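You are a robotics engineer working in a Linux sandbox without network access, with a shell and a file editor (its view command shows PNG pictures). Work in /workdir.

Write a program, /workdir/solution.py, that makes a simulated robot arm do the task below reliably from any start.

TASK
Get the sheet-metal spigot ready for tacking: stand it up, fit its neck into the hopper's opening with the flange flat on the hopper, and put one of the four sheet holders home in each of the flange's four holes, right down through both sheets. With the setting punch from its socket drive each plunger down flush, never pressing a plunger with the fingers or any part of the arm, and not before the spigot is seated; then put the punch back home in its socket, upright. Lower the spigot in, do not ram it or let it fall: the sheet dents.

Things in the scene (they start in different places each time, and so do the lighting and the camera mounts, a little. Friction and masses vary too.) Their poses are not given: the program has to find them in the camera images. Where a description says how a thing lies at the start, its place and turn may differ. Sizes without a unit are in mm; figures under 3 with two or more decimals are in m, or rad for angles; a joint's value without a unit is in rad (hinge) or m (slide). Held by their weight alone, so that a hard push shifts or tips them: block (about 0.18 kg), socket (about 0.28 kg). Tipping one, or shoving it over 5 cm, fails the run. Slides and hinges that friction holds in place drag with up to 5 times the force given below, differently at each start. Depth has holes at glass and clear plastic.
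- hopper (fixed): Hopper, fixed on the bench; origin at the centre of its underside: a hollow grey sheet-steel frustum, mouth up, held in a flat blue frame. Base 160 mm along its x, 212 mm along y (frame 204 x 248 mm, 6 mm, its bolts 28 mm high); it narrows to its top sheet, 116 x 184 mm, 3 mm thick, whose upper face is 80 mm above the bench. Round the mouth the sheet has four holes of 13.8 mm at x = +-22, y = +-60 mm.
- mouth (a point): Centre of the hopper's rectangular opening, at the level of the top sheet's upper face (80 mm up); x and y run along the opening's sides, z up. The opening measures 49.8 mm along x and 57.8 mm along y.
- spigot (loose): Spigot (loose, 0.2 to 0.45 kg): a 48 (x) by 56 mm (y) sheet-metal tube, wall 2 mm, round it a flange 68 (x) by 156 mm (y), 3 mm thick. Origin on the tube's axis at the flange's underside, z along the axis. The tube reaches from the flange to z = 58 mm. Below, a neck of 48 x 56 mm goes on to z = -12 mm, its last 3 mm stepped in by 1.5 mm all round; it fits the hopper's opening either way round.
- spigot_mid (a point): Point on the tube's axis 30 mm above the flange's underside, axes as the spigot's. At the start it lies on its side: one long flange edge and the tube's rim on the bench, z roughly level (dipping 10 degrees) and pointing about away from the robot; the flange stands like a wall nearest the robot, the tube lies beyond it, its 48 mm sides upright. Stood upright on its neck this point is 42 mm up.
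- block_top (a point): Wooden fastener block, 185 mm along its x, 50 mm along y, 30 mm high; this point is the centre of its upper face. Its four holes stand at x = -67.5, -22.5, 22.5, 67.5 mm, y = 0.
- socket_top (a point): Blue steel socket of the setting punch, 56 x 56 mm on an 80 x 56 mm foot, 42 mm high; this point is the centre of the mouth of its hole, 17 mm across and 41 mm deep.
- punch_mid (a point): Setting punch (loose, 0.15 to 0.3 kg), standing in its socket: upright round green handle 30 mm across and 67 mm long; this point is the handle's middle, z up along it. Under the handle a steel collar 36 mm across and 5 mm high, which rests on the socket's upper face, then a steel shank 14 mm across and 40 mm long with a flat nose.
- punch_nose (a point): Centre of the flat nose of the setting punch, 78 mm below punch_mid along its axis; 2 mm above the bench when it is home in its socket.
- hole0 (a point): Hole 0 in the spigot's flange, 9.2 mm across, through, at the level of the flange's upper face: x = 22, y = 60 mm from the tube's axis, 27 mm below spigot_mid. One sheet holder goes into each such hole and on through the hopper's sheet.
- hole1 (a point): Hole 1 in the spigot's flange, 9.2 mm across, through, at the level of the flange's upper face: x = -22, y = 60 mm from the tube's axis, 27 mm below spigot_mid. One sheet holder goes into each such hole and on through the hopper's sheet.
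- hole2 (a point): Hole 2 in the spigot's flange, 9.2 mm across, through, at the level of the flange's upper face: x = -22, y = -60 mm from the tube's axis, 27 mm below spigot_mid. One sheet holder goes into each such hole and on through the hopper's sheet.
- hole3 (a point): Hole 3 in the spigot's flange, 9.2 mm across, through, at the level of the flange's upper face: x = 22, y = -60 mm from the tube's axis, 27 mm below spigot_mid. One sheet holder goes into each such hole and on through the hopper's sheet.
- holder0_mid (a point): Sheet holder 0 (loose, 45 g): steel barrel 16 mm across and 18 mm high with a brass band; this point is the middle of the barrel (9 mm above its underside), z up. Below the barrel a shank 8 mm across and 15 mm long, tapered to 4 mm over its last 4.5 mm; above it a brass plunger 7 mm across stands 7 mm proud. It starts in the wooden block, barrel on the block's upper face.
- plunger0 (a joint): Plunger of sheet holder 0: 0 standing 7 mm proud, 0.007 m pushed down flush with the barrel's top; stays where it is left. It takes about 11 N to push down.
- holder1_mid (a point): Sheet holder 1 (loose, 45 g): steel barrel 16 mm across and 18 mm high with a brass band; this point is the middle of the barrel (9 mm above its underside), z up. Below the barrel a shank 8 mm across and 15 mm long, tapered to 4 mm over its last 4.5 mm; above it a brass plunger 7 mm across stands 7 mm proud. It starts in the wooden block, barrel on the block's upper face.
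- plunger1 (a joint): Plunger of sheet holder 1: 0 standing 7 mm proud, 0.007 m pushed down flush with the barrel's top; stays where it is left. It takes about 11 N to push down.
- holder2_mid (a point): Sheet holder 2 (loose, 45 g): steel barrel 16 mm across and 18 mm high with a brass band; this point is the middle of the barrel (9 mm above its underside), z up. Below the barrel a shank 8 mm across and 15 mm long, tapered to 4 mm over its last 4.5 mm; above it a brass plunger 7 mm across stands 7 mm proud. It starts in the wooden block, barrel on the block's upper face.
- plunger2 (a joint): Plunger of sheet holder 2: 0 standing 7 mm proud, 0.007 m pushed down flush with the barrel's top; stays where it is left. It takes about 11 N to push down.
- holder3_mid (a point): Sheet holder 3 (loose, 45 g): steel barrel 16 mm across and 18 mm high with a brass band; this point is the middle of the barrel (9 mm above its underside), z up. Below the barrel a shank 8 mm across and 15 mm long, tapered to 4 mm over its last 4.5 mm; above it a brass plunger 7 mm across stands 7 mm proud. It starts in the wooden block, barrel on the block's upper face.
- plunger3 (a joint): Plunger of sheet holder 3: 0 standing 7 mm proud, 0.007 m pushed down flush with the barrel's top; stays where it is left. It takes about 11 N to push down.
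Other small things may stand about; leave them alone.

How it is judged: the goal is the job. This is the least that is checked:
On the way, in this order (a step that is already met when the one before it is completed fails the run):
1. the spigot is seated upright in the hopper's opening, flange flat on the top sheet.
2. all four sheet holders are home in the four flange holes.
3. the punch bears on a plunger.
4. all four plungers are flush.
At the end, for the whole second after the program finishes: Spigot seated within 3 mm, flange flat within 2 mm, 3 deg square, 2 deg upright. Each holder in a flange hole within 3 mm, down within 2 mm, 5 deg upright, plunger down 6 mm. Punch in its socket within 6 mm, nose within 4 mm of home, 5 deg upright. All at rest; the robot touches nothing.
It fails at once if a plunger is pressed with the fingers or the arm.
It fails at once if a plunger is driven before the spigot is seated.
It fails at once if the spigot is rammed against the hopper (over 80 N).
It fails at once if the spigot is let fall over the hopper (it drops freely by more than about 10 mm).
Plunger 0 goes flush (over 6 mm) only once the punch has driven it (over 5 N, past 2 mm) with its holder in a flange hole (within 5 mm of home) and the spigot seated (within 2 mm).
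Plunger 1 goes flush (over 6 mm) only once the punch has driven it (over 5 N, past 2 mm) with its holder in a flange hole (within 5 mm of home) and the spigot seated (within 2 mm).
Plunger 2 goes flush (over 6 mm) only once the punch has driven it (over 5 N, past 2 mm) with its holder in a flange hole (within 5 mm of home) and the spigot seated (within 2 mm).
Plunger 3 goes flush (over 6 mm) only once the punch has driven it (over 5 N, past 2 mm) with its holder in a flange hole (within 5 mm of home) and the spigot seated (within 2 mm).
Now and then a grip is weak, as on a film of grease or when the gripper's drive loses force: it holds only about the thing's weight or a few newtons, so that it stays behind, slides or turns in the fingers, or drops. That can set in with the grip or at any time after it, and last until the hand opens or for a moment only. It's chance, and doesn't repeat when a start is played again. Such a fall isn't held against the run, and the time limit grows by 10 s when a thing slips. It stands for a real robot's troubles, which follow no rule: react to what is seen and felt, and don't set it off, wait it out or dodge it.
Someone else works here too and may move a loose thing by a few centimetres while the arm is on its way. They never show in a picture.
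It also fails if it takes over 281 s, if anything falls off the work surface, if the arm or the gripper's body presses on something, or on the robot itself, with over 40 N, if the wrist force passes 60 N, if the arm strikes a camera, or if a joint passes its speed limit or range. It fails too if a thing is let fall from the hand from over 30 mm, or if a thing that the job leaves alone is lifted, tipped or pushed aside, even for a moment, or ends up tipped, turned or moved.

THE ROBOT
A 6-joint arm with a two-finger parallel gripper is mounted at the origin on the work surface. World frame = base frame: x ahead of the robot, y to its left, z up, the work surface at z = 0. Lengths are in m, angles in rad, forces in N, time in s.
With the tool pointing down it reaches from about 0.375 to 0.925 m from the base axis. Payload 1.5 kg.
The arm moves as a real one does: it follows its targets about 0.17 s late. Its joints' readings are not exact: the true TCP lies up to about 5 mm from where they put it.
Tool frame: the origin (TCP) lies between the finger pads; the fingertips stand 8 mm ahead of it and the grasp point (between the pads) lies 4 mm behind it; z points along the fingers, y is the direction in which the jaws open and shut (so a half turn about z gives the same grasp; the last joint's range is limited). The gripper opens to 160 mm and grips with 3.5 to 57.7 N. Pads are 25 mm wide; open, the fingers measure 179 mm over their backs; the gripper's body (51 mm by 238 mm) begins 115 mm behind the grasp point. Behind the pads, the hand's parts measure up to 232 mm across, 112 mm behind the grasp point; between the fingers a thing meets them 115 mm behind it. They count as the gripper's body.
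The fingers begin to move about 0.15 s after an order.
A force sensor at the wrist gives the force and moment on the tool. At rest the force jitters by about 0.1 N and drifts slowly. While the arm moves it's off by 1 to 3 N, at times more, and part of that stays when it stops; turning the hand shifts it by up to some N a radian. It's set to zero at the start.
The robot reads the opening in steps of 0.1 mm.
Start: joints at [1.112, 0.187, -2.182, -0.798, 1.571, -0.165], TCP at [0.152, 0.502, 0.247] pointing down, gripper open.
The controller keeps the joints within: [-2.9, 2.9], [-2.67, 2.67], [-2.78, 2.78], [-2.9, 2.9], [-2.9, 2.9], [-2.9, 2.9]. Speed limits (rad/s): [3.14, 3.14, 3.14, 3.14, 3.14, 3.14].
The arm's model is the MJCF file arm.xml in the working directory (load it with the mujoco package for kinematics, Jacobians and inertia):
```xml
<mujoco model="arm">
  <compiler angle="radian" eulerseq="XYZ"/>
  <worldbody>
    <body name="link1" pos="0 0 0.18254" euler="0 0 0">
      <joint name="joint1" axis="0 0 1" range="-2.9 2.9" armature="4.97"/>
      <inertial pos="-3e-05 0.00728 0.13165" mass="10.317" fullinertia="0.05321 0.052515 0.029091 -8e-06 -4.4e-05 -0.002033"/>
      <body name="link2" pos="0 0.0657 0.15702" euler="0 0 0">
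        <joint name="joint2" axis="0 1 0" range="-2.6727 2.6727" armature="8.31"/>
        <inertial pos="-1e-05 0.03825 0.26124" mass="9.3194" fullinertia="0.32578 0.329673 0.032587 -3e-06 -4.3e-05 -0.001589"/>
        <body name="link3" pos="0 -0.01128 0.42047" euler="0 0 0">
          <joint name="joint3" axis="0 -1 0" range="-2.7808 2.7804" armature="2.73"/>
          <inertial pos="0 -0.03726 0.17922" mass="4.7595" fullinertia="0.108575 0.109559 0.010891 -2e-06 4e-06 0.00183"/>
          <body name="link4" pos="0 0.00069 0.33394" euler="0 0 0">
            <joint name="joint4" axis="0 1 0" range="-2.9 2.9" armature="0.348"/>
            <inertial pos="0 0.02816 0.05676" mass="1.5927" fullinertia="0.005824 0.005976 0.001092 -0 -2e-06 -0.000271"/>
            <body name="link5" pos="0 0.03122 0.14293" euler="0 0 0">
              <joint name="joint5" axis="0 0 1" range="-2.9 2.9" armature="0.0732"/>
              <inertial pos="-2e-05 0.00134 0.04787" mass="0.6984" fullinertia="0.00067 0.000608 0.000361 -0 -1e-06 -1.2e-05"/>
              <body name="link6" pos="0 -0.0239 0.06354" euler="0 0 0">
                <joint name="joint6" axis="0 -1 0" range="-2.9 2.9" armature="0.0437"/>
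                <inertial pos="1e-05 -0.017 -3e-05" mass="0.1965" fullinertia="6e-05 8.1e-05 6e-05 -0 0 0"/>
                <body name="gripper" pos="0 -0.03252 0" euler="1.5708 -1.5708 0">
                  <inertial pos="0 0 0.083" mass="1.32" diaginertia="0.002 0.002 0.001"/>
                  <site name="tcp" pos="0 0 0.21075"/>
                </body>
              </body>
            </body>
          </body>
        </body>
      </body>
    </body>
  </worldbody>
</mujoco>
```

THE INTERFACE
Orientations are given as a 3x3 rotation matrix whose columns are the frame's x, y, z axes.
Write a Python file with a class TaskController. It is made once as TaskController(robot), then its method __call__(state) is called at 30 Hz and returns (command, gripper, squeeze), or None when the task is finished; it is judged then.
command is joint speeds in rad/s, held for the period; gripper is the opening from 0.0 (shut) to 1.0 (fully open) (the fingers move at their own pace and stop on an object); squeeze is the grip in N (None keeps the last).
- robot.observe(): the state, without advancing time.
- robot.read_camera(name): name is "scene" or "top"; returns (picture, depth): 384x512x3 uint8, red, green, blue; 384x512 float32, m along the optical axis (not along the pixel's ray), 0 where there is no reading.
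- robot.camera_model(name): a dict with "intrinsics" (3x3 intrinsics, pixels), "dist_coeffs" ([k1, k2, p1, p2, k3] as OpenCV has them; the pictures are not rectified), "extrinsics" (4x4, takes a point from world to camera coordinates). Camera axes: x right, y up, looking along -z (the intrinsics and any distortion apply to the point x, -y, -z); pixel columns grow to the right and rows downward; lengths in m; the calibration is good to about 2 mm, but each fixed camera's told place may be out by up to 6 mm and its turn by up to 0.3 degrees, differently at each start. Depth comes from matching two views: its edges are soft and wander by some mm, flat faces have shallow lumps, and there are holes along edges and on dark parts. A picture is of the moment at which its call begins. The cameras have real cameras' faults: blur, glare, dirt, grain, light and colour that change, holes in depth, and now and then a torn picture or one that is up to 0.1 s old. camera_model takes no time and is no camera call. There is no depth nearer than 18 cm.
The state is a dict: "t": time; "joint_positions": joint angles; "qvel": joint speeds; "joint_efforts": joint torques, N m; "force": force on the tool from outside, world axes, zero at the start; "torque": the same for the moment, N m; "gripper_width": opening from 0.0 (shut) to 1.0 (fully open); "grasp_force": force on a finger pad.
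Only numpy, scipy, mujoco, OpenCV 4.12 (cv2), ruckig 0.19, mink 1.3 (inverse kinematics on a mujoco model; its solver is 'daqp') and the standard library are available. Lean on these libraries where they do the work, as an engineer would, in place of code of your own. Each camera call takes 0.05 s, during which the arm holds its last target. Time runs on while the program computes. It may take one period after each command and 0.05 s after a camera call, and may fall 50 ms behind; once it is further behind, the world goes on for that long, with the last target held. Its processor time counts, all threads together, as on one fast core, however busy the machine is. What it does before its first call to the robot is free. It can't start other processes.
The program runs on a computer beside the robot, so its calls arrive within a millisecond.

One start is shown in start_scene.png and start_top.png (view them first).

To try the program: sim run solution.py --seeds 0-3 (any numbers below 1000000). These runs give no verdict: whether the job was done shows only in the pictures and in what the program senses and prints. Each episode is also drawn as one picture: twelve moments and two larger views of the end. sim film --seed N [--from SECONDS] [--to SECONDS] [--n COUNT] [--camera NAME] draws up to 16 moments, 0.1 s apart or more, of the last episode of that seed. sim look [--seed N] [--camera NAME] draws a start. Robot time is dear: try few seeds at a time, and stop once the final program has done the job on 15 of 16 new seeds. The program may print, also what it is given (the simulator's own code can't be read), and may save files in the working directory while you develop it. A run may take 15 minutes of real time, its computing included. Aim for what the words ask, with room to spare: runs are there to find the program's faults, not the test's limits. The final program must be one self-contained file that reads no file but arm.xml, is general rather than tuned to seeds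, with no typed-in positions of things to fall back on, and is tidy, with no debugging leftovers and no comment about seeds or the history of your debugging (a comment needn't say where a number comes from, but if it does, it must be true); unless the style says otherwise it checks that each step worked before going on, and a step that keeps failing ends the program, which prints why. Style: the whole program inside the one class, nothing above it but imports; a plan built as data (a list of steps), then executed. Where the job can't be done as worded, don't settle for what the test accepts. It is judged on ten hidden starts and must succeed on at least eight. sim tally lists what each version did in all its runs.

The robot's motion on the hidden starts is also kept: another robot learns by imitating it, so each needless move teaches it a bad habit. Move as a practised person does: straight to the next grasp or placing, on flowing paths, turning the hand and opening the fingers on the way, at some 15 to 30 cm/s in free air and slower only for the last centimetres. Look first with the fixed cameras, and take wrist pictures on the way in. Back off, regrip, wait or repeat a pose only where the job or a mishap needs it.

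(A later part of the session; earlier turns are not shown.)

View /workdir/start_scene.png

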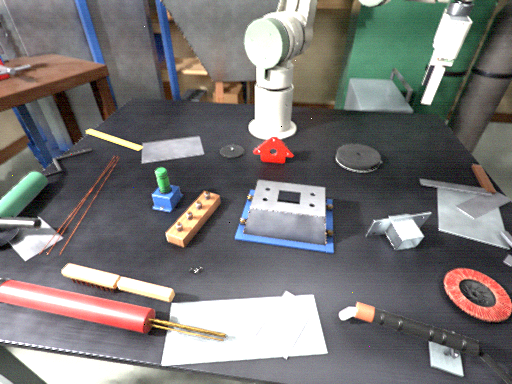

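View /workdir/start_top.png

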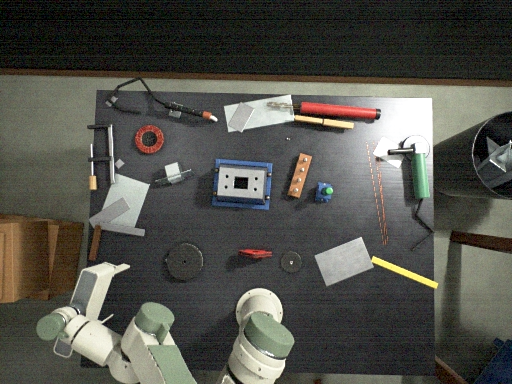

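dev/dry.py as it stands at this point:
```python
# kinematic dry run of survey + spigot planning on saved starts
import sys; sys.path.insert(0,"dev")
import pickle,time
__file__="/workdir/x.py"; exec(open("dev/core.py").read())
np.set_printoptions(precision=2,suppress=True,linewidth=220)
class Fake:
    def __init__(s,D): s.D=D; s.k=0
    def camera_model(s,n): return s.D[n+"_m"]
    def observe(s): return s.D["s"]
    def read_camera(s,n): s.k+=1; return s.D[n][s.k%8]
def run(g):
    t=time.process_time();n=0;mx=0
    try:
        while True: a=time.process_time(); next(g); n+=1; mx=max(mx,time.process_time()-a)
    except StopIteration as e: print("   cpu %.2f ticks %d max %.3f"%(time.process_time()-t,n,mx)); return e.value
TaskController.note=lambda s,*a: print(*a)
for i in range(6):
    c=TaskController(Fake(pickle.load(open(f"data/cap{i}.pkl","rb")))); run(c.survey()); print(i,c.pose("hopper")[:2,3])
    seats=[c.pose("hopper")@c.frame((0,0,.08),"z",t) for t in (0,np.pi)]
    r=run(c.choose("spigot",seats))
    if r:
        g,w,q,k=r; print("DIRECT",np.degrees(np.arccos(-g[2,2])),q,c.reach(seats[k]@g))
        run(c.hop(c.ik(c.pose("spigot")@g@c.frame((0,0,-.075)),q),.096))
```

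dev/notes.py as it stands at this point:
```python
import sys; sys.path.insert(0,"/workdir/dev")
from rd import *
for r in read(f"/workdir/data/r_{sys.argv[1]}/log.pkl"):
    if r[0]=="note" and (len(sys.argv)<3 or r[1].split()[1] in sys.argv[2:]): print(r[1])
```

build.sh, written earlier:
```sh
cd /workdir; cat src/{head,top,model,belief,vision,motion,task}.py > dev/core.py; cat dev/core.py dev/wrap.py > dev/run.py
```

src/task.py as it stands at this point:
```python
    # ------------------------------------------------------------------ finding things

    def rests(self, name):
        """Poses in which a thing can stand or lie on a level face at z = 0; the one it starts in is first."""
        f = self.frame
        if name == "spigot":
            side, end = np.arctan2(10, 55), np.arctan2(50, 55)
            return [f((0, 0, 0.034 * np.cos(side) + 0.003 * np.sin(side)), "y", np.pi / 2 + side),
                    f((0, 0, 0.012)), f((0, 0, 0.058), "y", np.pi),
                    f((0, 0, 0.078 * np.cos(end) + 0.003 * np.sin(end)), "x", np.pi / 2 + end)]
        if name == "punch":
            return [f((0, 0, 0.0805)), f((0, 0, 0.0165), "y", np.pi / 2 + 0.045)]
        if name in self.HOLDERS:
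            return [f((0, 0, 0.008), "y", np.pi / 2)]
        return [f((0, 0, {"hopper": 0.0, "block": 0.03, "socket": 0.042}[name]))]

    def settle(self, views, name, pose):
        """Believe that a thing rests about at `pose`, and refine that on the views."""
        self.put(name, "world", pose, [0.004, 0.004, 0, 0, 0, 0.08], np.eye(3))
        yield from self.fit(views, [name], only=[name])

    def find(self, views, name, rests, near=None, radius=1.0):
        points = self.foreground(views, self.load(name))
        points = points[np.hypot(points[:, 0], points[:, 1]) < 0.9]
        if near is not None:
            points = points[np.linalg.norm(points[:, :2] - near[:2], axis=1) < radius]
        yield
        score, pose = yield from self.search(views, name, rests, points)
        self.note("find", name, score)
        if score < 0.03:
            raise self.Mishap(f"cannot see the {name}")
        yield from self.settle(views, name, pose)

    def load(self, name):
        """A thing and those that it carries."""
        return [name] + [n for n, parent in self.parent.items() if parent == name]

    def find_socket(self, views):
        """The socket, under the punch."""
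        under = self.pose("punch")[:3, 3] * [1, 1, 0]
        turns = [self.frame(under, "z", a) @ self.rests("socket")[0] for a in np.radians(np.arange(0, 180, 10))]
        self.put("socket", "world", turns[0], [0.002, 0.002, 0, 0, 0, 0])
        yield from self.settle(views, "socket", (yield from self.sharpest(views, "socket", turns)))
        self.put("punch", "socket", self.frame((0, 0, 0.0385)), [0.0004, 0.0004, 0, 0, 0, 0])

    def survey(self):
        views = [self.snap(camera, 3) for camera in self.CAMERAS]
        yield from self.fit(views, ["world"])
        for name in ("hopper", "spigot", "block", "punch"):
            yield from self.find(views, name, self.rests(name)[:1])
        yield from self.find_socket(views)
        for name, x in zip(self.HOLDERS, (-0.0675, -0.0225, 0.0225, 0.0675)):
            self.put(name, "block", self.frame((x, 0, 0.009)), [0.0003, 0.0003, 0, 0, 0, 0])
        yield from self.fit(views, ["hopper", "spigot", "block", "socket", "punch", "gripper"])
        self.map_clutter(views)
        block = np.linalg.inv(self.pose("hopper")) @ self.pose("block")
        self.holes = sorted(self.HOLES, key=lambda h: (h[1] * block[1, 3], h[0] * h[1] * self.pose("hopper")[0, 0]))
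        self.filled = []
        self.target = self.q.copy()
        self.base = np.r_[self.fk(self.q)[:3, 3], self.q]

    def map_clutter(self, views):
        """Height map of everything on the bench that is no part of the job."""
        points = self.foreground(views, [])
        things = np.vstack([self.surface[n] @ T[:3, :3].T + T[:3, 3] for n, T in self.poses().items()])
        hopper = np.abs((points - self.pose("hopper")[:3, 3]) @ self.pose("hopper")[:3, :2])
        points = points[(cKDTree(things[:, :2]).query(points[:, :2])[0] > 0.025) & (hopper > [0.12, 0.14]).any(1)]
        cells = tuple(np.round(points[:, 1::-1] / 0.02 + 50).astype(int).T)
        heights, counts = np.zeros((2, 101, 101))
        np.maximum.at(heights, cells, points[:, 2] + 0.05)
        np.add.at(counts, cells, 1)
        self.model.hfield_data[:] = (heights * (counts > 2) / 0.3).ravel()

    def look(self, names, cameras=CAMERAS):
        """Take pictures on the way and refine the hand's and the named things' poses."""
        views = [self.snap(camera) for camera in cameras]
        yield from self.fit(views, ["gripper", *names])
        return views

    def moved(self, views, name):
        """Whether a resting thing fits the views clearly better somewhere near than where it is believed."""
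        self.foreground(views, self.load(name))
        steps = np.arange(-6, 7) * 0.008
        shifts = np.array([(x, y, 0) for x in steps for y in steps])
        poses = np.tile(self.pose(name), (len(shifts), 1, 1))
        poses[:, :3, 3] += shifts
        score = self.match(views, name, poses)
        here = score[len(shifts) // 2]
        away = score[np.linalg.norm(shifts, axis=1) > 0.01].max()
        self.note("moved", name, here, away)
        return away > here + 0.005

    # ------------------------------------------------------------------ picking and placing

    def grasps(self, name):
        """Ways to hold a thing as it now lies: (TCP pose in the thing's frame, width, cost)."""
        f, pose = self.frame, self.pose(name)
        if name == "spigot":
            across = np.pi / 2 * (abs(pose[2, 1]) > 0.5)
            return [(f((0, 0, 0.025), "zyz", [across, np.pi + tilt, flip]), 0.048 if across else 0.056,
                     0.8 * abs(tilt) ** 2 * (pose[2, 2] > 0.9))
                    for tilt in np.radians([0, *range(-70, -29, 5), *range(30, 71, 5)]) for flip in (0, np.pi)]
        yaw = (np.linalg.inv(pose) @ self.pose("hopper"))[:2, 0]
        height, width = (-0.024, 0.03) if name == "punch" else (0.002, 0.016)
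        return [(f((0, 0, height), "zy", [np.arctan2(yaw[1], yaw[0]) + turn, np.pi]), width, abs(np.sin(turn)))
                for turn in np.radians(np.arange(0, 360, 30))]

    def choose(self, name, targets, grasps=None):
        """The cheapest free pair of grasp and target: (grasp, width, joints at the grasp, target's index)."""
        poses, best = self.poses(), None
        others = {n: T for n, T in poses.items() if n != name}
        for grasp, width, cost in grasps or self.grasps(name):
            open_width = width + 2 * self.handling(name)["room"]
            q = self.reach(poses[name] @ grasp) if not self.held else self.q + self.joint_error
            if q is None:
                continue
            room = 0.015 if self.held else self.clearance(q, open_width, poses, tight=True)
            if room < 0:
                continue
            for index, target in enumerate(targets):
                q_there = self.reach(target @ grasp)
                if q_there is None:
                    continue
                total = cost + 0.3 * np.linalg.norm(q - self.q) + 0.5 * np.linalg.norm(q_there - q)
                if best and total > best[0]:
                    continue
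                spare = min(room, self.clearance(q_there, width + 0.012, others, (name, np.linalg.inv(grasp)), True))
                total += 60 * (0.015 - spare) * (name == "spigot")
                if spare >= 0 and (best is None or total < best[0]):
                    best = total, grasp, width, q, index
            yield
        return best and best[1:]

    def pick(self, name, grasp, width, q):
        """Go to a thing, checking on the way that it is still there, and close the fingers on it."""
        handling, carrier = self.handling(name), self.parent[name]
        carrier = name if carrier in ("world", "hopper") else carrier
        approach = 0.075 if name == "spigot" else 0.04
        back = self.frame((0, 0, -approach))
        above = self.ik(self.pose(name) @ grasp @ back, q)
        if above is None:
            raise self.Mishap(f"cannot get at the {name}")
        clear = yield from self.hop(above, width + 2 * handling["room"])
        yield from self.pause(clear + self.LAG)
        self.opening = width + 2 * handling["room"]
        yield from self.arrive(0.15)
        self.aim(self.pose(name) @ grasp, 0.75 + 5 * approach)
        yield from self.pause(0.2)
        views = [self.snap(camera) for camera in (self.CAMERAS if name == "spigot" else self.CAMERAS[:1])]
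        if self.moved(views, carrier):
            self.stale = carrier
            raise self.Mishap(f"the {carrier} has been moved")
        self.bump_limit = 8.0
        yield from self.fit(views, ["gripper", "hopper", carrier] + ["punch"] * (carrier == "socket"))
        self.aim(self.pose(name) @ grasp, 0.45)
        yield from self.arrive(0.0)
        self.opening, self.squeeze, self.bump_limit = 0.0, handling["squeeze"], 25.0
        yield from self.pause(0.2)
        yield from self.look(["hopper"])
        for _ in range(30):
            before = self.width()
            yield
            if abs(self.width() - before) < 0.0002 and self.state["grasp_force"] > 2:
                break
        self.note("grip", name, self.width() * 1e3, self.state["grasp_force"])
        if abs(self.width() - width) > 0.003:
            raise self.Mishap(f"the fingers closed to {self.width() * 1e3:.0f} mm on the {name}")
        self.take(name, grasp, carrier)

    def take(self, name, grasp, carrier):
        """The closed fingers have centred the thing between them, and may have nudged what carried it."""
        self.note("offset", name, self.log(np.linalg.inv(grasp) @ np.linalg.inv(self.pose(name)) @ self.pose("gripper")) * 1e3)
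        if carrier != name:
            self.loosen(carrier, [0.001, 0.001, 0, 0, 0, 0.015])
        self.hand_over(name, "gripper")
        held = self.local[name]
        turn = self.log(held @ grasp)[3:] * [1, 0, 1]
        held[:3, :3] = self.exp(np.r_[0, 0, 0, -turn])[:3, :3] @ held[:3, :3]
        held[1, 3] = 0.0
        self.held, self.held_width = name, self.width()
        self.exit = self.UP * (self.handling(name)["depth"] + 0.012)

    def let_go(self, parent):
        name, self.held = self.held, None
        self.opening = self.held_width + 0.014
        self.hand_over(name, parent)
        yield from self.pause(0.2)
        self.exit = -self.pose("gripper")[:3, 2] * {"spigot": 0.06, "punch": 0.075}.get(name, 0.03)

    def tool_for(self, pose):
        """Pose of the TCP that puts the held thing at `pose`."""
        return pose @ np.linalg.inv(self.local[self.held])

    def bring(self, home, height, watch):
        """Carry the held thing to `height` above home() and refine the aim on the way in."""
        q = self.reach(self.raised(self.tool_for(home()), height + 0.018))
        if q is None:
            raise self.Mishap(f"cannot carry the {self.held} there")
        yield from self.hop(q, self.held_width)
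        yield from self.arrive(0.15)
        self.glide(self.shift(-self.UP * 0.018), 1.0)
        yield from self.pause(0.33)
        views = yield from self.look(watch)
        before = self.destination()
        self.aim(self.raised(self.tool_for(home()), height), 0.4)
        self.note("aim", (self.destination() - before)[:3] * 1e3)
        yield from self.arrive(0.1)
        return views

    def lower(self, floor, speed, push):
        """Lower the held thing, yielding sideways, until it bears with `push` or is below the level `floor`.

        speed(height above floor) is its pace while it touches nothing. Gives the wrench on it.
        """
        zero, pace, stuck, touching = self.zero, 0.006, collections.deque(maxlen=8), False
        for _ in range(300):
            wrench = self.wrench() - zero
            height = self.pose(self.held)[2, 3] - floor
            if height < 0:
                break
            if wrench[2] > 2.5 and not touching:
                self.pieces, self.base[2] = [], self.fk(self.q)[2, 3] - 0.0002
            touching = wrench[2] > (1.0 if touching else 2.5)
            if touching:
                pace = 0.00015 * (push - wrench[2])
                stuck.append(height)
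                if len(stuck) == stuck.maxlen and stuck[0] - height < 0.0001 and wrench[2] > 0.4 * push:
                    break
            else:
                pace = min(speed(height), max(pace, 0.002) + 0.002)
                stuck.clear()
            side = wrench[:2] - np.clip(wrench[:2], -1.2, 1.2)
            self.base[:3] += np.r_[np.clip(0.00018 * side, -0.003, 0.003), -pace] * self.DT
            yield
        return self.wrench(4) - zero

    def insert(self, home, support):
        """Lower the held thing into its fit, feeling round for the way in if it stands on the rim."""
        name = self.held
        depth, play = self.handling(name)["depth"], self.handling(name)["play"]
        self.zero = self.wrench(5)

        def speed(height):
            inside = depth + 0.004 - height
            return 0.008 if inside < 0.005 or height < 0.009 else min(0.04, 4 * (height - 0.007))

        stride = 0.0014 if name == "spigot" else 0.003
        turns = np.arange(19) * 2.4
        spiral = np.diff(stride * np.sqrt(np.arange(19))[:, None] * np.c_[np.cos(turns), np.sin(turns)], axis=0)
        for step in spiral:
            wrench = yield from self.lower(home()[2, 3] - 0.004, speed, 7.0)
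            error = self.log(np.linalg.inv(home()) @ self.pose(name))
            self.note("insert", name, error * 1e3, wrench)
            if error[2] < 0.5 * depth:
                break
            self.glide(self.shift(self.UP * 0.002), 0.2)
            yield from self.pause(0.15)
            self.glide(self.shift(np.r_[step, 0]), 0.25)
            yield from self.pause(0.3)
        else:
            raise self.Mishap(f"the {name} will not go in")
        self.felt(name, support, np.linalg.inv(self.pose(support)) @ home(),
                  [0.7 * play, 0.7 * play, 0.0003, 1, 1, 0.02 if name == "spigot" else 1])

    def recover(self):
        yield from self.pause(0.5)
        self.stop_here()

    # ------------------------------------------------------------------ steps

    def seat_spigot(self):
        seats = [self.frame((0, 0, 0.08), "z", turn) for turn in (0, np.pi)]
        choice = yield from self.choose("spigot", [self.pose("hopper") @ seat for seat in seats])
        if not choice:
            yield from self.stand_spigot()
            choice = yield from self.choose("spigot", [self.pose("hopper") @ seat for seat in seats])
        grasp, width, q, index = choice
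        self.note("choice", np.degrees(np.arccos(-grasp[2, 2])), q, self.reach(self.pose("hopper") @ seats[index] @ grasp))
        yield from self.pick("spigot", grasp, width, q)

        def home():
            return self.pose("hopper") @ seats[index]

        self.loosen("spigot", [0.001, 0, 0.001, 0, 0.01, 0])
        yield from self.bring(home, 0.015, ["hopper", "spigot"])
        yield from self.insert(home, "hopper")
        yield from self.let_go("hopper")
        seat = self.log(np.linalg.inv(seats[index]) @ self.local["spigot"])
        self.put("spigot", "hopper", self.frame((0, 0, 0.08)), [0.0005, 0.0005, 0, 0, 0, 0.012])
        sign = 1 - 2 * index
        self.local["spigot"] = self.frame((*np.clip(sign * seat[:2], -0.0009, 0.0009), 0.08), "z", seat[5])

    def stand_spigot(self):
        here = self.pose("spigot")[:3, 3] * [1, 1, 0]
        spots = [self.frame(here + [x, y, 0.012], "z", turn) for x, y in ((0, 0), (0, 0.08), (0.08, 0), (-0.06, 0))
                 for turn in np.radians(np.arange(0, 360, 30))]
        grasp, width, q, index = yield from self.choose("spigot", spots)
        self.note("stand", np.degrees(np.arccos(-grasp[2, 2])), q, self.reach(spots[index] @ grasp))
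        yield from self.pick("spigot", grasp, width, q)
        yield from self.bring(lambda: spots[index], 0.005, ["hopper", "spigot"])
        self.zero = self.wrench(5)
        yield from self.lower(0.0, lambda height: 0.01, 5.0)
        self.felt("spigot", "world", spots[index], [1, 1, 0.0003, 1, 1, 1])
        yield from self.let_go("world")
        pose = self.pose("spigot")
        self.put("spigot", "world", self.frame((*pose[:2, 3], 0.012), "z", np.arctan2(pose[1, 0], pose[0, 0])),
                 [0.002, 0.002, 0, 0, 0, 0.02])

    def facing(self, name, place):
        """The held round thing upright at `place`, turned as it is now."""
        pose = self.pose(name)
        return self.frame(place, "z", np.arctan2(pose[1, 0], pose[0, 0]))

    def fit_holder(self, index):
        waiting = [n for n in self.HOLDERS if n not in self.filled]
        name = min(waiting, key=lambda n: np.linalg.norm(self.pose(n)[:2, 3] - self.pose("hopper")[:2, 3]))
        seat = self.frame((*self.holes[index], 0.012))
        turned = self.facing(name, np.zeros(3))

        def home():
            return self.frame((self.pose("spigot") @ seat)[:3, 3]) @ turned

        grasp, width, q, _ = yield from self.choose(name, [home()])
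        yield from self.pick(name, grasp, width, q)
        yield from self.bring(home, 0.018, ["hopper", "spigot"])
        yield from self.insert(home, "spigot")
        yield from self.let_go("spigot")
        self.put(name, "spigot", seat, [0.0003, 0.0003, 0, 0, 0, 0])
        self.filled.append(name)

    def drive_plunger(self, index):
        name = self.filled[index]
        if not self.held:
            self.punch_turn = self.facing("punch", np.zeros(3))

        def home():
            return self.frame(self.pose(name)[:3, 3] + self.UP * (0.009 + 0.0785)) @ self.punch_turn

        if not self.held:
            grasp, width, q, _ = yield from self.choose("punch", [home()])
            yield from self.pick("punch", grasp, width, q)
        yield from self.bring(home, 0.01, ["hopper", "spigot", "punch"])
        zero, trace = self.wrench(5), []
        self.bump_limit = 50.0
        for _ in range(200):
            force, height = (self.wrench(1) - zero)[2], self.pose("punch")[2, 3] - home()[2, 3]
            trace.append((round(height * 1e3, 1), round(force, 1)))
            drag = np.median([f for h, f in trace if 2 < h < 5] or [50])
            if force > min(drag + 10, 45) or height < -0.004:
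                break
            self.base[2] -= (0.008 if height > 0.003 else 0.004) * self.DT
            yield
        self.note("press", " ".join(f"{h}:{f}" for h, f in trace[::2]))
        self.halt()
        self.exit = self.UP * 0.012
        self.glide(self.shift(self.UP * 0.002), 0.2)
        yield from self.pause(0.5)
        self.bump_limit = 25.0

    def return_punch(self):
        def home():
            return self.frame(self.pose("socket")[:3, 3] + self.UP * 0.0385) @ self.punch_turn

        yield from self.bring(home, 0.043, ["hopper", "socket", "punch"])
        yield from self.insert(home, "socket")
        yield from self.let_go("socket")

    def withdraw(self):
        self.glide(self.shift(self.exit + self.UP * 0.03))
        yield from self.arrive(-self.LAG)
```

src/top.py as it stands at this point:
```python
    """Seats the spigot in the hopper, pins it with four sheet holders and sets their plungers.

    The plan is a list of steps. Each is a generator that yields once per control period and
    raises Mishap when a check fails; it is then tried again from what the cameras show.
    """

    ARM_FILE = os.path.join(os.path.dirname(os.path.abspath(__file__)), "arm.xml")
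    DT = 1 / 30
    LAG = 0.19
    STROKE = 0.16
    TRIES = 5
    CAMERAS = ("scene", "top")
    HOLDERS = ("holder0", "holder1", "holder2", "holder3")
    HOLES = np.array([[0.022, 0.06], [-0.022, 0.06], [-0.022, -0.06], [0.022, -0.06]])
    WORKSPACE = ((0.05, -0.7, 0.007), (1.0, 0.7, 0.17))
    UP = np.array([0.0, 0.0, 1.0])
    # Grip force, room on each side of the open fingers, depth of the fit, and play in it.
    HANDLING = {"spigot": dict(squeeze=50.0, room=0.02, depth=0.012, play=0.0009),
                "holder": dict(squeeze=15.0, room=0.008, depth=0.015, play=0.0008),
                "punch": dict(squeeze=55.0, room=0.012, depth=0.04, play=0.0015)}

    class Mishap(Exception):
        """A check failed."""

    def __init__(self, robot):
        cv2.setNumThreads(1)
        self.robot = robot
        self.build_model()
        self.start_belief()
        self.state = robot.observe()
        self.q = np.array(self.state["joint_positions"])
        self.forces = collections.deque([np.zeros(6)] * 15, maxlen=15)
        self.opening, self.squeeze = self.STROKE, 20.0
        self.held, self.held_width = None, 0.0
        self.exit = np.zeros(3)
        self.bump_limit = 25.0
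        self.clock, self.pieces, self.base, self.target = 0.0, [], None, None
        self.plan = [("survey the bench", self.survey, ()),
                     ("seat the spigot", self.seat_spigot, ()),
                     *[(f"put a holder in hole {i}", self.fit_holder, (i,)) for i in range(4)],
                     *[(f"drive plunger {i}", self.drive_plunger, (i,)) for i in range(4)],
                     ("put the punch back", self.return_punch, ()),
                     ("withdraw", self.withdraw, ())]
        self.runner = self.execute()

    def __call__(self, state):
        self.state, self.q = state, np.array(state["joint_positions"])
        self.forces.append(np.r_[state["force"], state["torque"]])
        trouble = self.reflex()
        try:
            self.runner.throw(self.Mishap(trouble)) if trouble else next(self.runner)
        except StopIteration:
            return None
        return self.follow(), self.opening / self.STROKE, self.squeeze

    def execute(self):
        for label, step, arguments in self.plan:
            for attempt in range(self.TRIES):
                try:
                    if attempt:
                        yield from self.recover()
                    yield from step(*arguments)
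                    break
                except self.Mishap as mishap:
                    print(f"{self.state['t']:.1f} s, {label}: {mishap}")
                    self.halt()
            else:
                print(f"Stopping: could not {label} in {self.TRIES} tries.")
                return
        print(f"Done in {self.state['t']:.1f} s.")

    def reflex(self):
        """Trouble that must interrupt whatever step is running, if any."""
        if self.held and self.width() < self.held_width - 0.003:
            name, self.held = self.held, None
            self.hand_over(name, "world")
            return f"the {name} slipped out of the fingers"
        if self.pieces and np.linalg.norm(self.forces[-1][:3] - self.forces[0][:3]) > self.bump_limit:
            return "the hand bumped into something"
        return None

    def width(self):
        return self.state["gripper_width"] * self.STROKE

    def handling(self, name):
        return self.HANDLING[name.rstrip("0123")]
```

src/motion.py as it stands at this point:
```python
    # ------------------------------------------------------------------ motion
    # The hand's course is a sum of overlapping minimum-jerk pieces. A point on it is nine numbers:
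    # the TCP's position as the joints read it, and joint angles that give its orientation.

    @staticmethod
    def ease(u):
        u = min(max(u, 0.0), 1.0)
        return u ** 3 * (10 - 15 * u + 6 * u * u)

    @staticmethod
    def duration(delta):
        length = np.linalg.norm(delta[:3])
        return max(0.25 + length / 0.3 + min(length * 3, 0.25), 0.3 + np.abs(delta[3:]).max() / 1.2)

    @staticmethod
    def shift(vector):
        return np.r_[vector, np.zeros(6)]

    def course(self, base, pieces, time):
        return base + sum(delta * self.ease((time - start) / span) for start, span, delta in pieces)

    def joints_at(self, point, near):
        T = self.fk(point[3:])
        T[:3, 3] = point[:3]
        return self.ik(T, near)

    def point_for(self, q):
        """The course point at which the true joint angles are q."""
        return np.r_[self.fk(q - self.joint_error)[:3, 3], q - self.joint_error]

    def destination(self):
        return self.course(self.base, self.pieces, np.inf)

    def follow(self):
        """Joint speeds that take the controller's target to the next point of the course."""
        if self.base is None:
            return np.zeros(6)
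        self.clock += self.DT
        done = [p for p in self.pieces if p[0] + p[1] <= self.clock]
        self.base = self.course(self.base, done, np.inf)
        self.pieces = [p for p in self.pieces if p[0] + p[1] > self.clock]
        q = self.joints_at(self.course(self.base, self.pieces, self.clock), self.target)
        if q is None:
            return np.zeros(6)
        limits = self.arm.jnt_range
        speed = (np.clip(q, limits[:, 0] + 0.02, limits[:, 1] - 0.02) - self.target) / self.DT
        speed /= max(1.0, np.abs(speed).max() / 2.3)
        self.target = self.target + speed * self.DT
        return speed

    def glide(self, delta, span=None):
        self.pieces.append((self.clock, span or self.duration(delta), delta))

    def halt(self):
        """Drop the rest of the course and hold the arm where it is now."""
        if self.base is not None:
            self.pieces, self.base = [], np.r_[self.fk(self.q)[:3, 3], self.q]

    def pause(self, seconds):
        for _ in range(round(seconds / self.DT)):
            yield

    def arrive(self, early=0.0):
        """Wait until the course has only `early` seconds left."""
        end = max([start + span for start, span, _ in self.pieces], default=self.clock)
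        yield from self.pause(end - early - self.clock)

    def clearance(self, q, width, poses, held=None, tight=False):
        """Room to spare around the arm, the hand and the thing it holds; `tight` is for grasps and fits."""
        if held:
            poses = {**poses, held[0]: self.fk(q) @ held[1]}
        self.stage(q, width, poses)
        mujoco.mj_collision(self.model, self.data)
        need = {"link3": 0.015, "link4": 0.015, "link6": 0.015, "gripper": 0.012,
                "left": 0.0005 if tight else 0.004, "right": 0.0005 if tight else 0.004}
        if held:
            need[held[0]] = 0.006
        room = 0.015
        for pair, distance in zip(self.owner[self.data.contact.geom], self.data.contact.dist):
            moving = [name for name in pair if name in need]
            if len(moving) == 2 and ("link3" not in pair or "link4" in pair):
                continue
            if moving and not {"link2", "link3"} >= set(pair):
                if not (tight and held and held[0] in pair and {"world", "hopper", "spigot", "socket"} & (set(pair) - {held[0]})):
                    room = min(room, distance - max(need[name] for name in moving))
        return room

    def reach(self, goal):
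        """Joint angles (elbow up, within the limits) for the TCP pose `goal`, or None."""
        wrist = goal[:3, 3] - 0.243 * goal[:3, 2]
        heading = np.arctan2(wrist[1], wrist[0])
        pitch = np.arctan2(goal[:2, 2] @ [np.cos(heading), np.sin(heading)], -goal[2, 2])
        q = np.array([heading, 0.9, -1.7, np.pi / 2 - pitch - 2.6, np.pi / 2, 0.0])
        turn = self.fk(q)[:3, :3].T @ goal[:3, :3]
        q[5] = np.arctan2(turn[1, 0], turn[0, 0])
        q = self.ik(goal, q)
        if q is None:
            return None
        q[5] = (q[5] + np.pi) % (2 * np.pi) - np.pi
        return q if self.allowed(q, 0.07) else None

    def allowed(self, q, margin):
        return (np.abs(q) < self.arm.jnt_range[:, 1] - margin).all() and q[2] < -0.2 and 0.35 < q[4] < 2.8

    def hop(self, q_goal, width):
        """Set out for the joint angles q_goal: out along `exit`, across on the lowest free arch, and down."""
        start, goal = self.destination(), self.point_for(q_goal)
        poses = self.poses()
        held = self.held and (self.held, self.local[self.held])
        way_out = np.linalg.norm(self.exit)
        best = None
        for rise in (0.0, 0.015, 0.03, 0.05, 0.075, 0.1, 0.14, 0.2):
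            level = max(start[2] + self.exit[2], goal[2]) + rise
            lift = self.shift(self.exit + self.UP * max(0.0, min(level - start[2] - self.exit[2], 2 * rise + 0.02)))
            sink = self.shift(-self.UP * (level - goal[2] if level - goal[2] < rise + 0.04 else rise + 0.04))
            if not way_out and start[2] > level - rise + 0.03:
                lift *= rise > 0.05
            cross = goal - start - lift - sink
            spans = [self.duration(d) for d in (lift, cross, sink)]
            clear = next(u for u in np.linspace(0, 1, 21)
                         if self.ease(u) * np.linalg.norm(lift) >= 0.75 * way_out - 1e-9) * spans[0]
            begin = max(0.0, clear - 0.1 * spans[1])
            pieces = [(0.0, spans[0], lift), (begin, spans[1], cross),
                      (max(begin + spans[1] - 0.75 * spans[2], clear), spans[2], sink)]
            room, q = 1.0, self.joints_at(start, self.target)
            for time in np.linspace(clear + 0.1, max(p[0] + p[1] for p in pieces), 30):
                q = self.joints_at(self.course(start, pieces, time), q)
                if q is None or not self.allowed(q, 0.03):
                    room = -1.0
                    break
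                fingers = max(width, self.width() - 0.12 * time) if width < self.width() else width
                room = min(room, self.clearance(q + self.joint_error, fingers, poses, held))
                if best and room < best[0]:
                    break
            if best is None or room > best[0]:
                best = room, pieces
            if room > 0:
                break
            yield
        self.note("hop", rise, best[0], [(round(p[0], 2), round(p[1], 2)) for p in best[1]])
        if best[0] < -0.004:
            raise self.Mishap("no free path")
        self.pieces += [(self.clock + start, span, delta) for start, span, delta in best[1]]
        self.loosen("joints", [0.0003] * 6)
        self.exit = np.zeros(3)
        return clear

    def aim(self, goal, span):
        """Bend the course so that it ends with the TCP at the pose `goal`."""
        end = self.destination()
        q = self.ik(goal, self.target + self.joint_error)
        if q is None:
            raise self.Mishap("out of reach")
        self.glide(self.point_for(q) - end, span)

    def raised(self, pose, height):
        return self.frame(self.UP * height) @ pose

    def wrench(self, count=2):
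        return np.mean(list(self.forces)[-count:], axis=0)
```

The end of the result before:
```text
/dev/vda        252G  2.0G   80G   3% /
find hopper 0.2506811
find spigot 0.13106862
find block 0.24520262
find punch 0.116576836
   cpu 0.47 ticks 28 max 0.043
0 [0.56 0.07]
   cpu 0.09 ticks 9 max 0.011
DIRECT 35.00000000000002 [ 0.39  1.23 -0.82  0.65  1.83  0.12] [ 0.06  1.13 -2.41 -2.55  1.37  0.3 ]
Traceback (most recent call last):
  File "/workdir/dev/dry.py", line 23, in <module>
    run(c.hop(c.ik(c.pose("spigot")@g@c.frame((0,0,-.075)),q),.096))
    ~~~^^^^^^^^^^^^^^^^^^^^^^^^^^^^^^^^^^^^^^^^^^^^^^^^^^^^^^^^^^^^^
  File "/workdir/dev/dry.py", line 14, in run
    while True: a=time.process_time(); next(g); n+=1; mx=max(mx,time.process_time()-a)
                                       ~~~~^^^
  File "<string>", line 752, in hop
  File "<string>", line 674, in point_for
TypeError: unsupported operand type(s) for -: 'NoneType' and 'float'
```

```bash
cd /workdir && python - <<'E'
s=open("src/task.py").read()
s=s.replace('''            room = 0.015 if self.held else self.clearance(q, open_width, poses, tight=True)
            if room < 0:
                continue
''','''            room = 0.015
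            if not self.held:
                above = self.reach(poses[name] @ grasp @ self.frame((0, 0, -self.handling(name)["approach"])))
                if above is None or abs(above[5] - q[5]) > 1:
                    continue
                room = min(self.clearance(x, open_width, poses, tight=True) for x in (q, above))
            if room < 0:
                continue
''')
s=s.replace('''approach = 0.075 if name == "spigot" else 0.04''','''approach = handling["approach"]''')
s=s.replace('''self.exit = -self.pose("gripper")[:3, 2] * {"spigot": 0.06, "punch": 0.075}.get(name, 0.03)''','''self.exit = self.UP * self.handling(name)["approach"]''')
open("src/task.py","w").write(s)
s=open("src/top.py").read()
s=s.replace("room=0.02,","room=0.02, approach=0.06,").replace("room=0.008,","room=0.008, approach=0.04,").replace("room=0.012,","room=0.012, approach=0.085,")
open("src/top.py","w").write(s)
E
sed -i 's/-.075/-.06/' dev/dry.py; bash dev/build.sh; OMP_NUM_THREADS=1 python dev/dry.py | grep -v find
```

```text
   cpu 0.35 ticks 28 max 0.033
0 [0.56 0.07]
   cpu 0.07 ticks 8 max 0.008
DIRECT 35.00000000000002 [ 0.39  1.23 -0.82  0.65  1.83  0.12] [ 0.06  1.13 -2.41 -2.55  1.37  0.3 ]
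hop 0.0 0.015 [(0.0, np.float64(0.3)), (0.0, np.float64(1.86)), (np.float64(1.48), np.float64(0.5))]
   cpu 0.03 ticks 0 max 0.000
   cpu 0.37 ticks 28 max 0.037
1 [0.66 0.02]
   cpu 0.10 ticks 12 max 0.010
DIRECT 45.00000000000001 [ 0.22  1.13 -0.99  0.35  1.98  0.31] [-0.24  1.22 -2.16 -2.53  1.92 -0.38]
hop 0.0 0.015 [(0.0, np.float64(0.3)), (0.0, np.float64(2.18)), (np.float64(1.8), np.float64(0.5))]
   cpu 0.03 ticks 0 max 0.000
   cpu 0.39 ticks 28 max 0.034
2 [ 0.61 -0.03]
   cpu 0.13 ticks 13 max 0.010
DIRECT 50.00000000000001 [ 0.34  1.05 -1.16  0.15  2.   -2.75] [-0.21  1.05 -0.86  0.53  1.6   0.02]
hop 0.0 0.015 [(0.0, np.float64(0.3)), (0.0, np.float64(2.48)), (np.float64(2.1), np.float64(0.5))]
   cpu 0.04 ticks 0 max 0.000
   cpu 0.36 ticks 28 max 0.030
3 [0.46 0.06]
   cpu 0.07 ticks 7 max 0.008
   cpu 0.37 ticks 28 max 0.030
4 [0.69 0.09]
   cpu 0.10 ticks 8 max 0.010
DIRECT 54.99999999999999 [ 0.06  0.92 -1.46 -0.08  1.92  0.37] [ 0.12  1.37 -1.89 -2.61  1.27  0.22]
hop 0.0 0.015 [(0.0, np.float64(0.3)), (0.0, np.float64(2.31)), (np.float64(1.93), np.float64(0.5))]
   cpu 0.03 ticks 0 max 0.000
   cpu 0.37 ticks 28 max 0.030
5 [ 0.71 -0.02]
   cpu 0.11 ticks 14 max 0.009
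DIRECT 50.00000000000001 [ 0.02  0.89 -1.58 -0.13  2.05  0.45] [-0.15  1.31 -1.96 -2.57  1.58 -0.01]
hop 0.0 0.015 [(0.0, np.float64(0.3)), (0.0, np.float64(2.24)), (np.float64(1.86), np.float64(0.5))]
   cpu 0.03 ticks 0 max 0.000
```

```bash
cd /workdir && sed -i 's/q\[2\] < -0.2 and/q[2] < -0.3 - 2 * margin and/' src/motion.py && sed -i 's/\[(round(p\[0\], 2), round(p\[1\], 2)) for p in best\[1\]\]/np.array([p[:2] for p in best[1]]).ravel()/' src/motion.py && bash dev/build.sh && time sim run dev/run.py --seeds 1; python dev/notes.py $(ls -t data | grep r_ | head -1 | cut -c3-)
```

```text
seed 1: stopped at 197.57 s: the program stopped with an error, or used up its computing time (197.57 s, 0.07 s of it while the program computed)
  peaks (forces smoothed over 0.04 s; joint_speed as a share of its limit): {'wrist_N': 18.19, 'joint_speed': 0.7}
  printed:
    Traceback (most recent call last):
      File "/workdir/dev/run.py", line 1213, in __call__
        out=super().__call__(st)
      File "/workdir/dev/run.py", line 63, in __call__
        self.runner.throw(self.Mishap(trouble)) if trouble else next(self.runner)
                                                                ~~~~^^^^^^^^^^^^^
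      File "/workdir/dev/run.py", line 73, in execute
        yield from self.recover()
      File "/workdir/dev/run.py", line 1078, in recover
        self.stop_here()
        ^^^^^^^^^^^^^^
    AttributeError: 'TaskController' object has no attribute 'stop_here'
    id d1fea
    197.1 s, seat the spigot: the spigot will not go in
seed 1 drawn, picture: /workdir/pics/film_9_1.png
1 run
0.47 find hopper 0.24309501
0.63 find spigot 0.12417269
0.80 find block 0.23079528
0.97 find punch 0.18080387
1.63 choice 45.000 [ 0.22  1.13 -0.99  0.35  1.98  0.31] [-0.24  1.22 -2.16 -2.53  1.93 -0.38]
1.63 hop 0.000 0.015 [0.   0.3  0.   2.18 1.8  0.5 ]
4.07 moved spigot 0.030084074 0.016955387
5.47 grip spigot 55.766 49.912
5.47 offset spigot [-0.03 -3.82 -8.61  7.26 17.25 -6.06]
5.57 hop 0.050 0.013 [0.   0.98 0.03 2.69 2.29 0.57]
8.77 aim [ 1.24 -0.44 -0.32]
19.27 insert spigot [  4.31  -2.75  18.17 -10.28 -16.61  -0.48] [-0.04 -0.39  0.   -0.   -0.02  0.01]
29.70 insert spigot [  3.39  -1.34  14.76  -9.5  -15.95  -0.06] [ 0.31 -0.1   0.08  0.01 -0.02 -0.01]
40.13 insert spigot [  4.14  -4.39  12.09  -9.88 -18.08   0.29] [-0.09 -0.3   0.78  0.05 -0.14 -0.01]
50.57 insert spigot [  6.38  -1.31  18.53 -10.38 -17.29  -0.42] [ 0.01 -0.25  0.85  0.02 -0.07  0.01]
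61.00 insert spigot [  1.4   -2.21  14.13  -9.38 -16.08  -0.23] [-0.04  0.04  0.1   0.01 -0.02  0.01]
71.43 insert spigot [  6.88  -4.73  12.04 -10.2  -19.73   0.57] [-0.39 -0.36  2.29  0.14 -0.36  0.  ]
81.87 insert spigot [  4.16   0.93  15.07  -9.3  -15.88  -0.24] [ 0.12 -0.09  0.35  0.01 -0.03  0.01]
92.30 insert spigot [  2.22  -5.35  11.65 -11.14 -19.68   0.52] [-0.36 -0.19  2.55  0.04 -0.33  0.01]
102.73 insert spigot [  7.89  -1.98  16.02  -8.73 -14.85  -0.08] [-0.03 -0.11  0.06  0.01 -0.01 -0.  ]
113.17 insert spigot [  1.01   0.25   9.25  -9.53 -16.65   0.01] [ 0.02  0.02  0.13  0.01 -0.03  0.01]
123.60 insert spigot [  4.4   -6.46  13.45  -9.68 -16.49  -0.08] [-0.03 -0.04  0.35  0.01 -0.02  0.01]
134.03 insert spigot [  6.17   1.67  12.37  -9.46 -15.69  -0.36] [-0.15 -0.2   2.28  0.18 -0.47  0.  ]
144.47 insert spigot [ -1.18  -3.21  14.83  -9.14 -15.74  -0.02] [-0.01  0.04  0.2   0.   -0.03  0.  ]
154.90 insert spigot [  8.43  -4.38  12.18  -9.97 -18.48   0.33] [-0.11 -0.18  1.1   0.06 -0.18  0.  ]
165.33 insert spigot [  2.17   2.67  16.39 -10.81 -18.08  -0.28] [ 0.25  0.1   0.73  0.03 -0.09  0.02]
175.77 insert spigot [  1.58  -7.03  12.04  -9.71 -16.6    0.07] [ 0.1   0.21  0.14 -0.01 -0.02  0.01]
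186.20 insert spigot [  8.12   0.26  15.9   -9.35 -16.26  -0.06] [ 0.15  0.02  0.23  0.   -0.04  0.01]
196.63 insert spigot [ -2.04  -0.35  12.54  -9.73 -18.81   0.39] [-0.24  0.12  3.36  0.19 -0.47  0.02]

real	2m28.813s
user	0m0.023s
sys	0m0.008s
```

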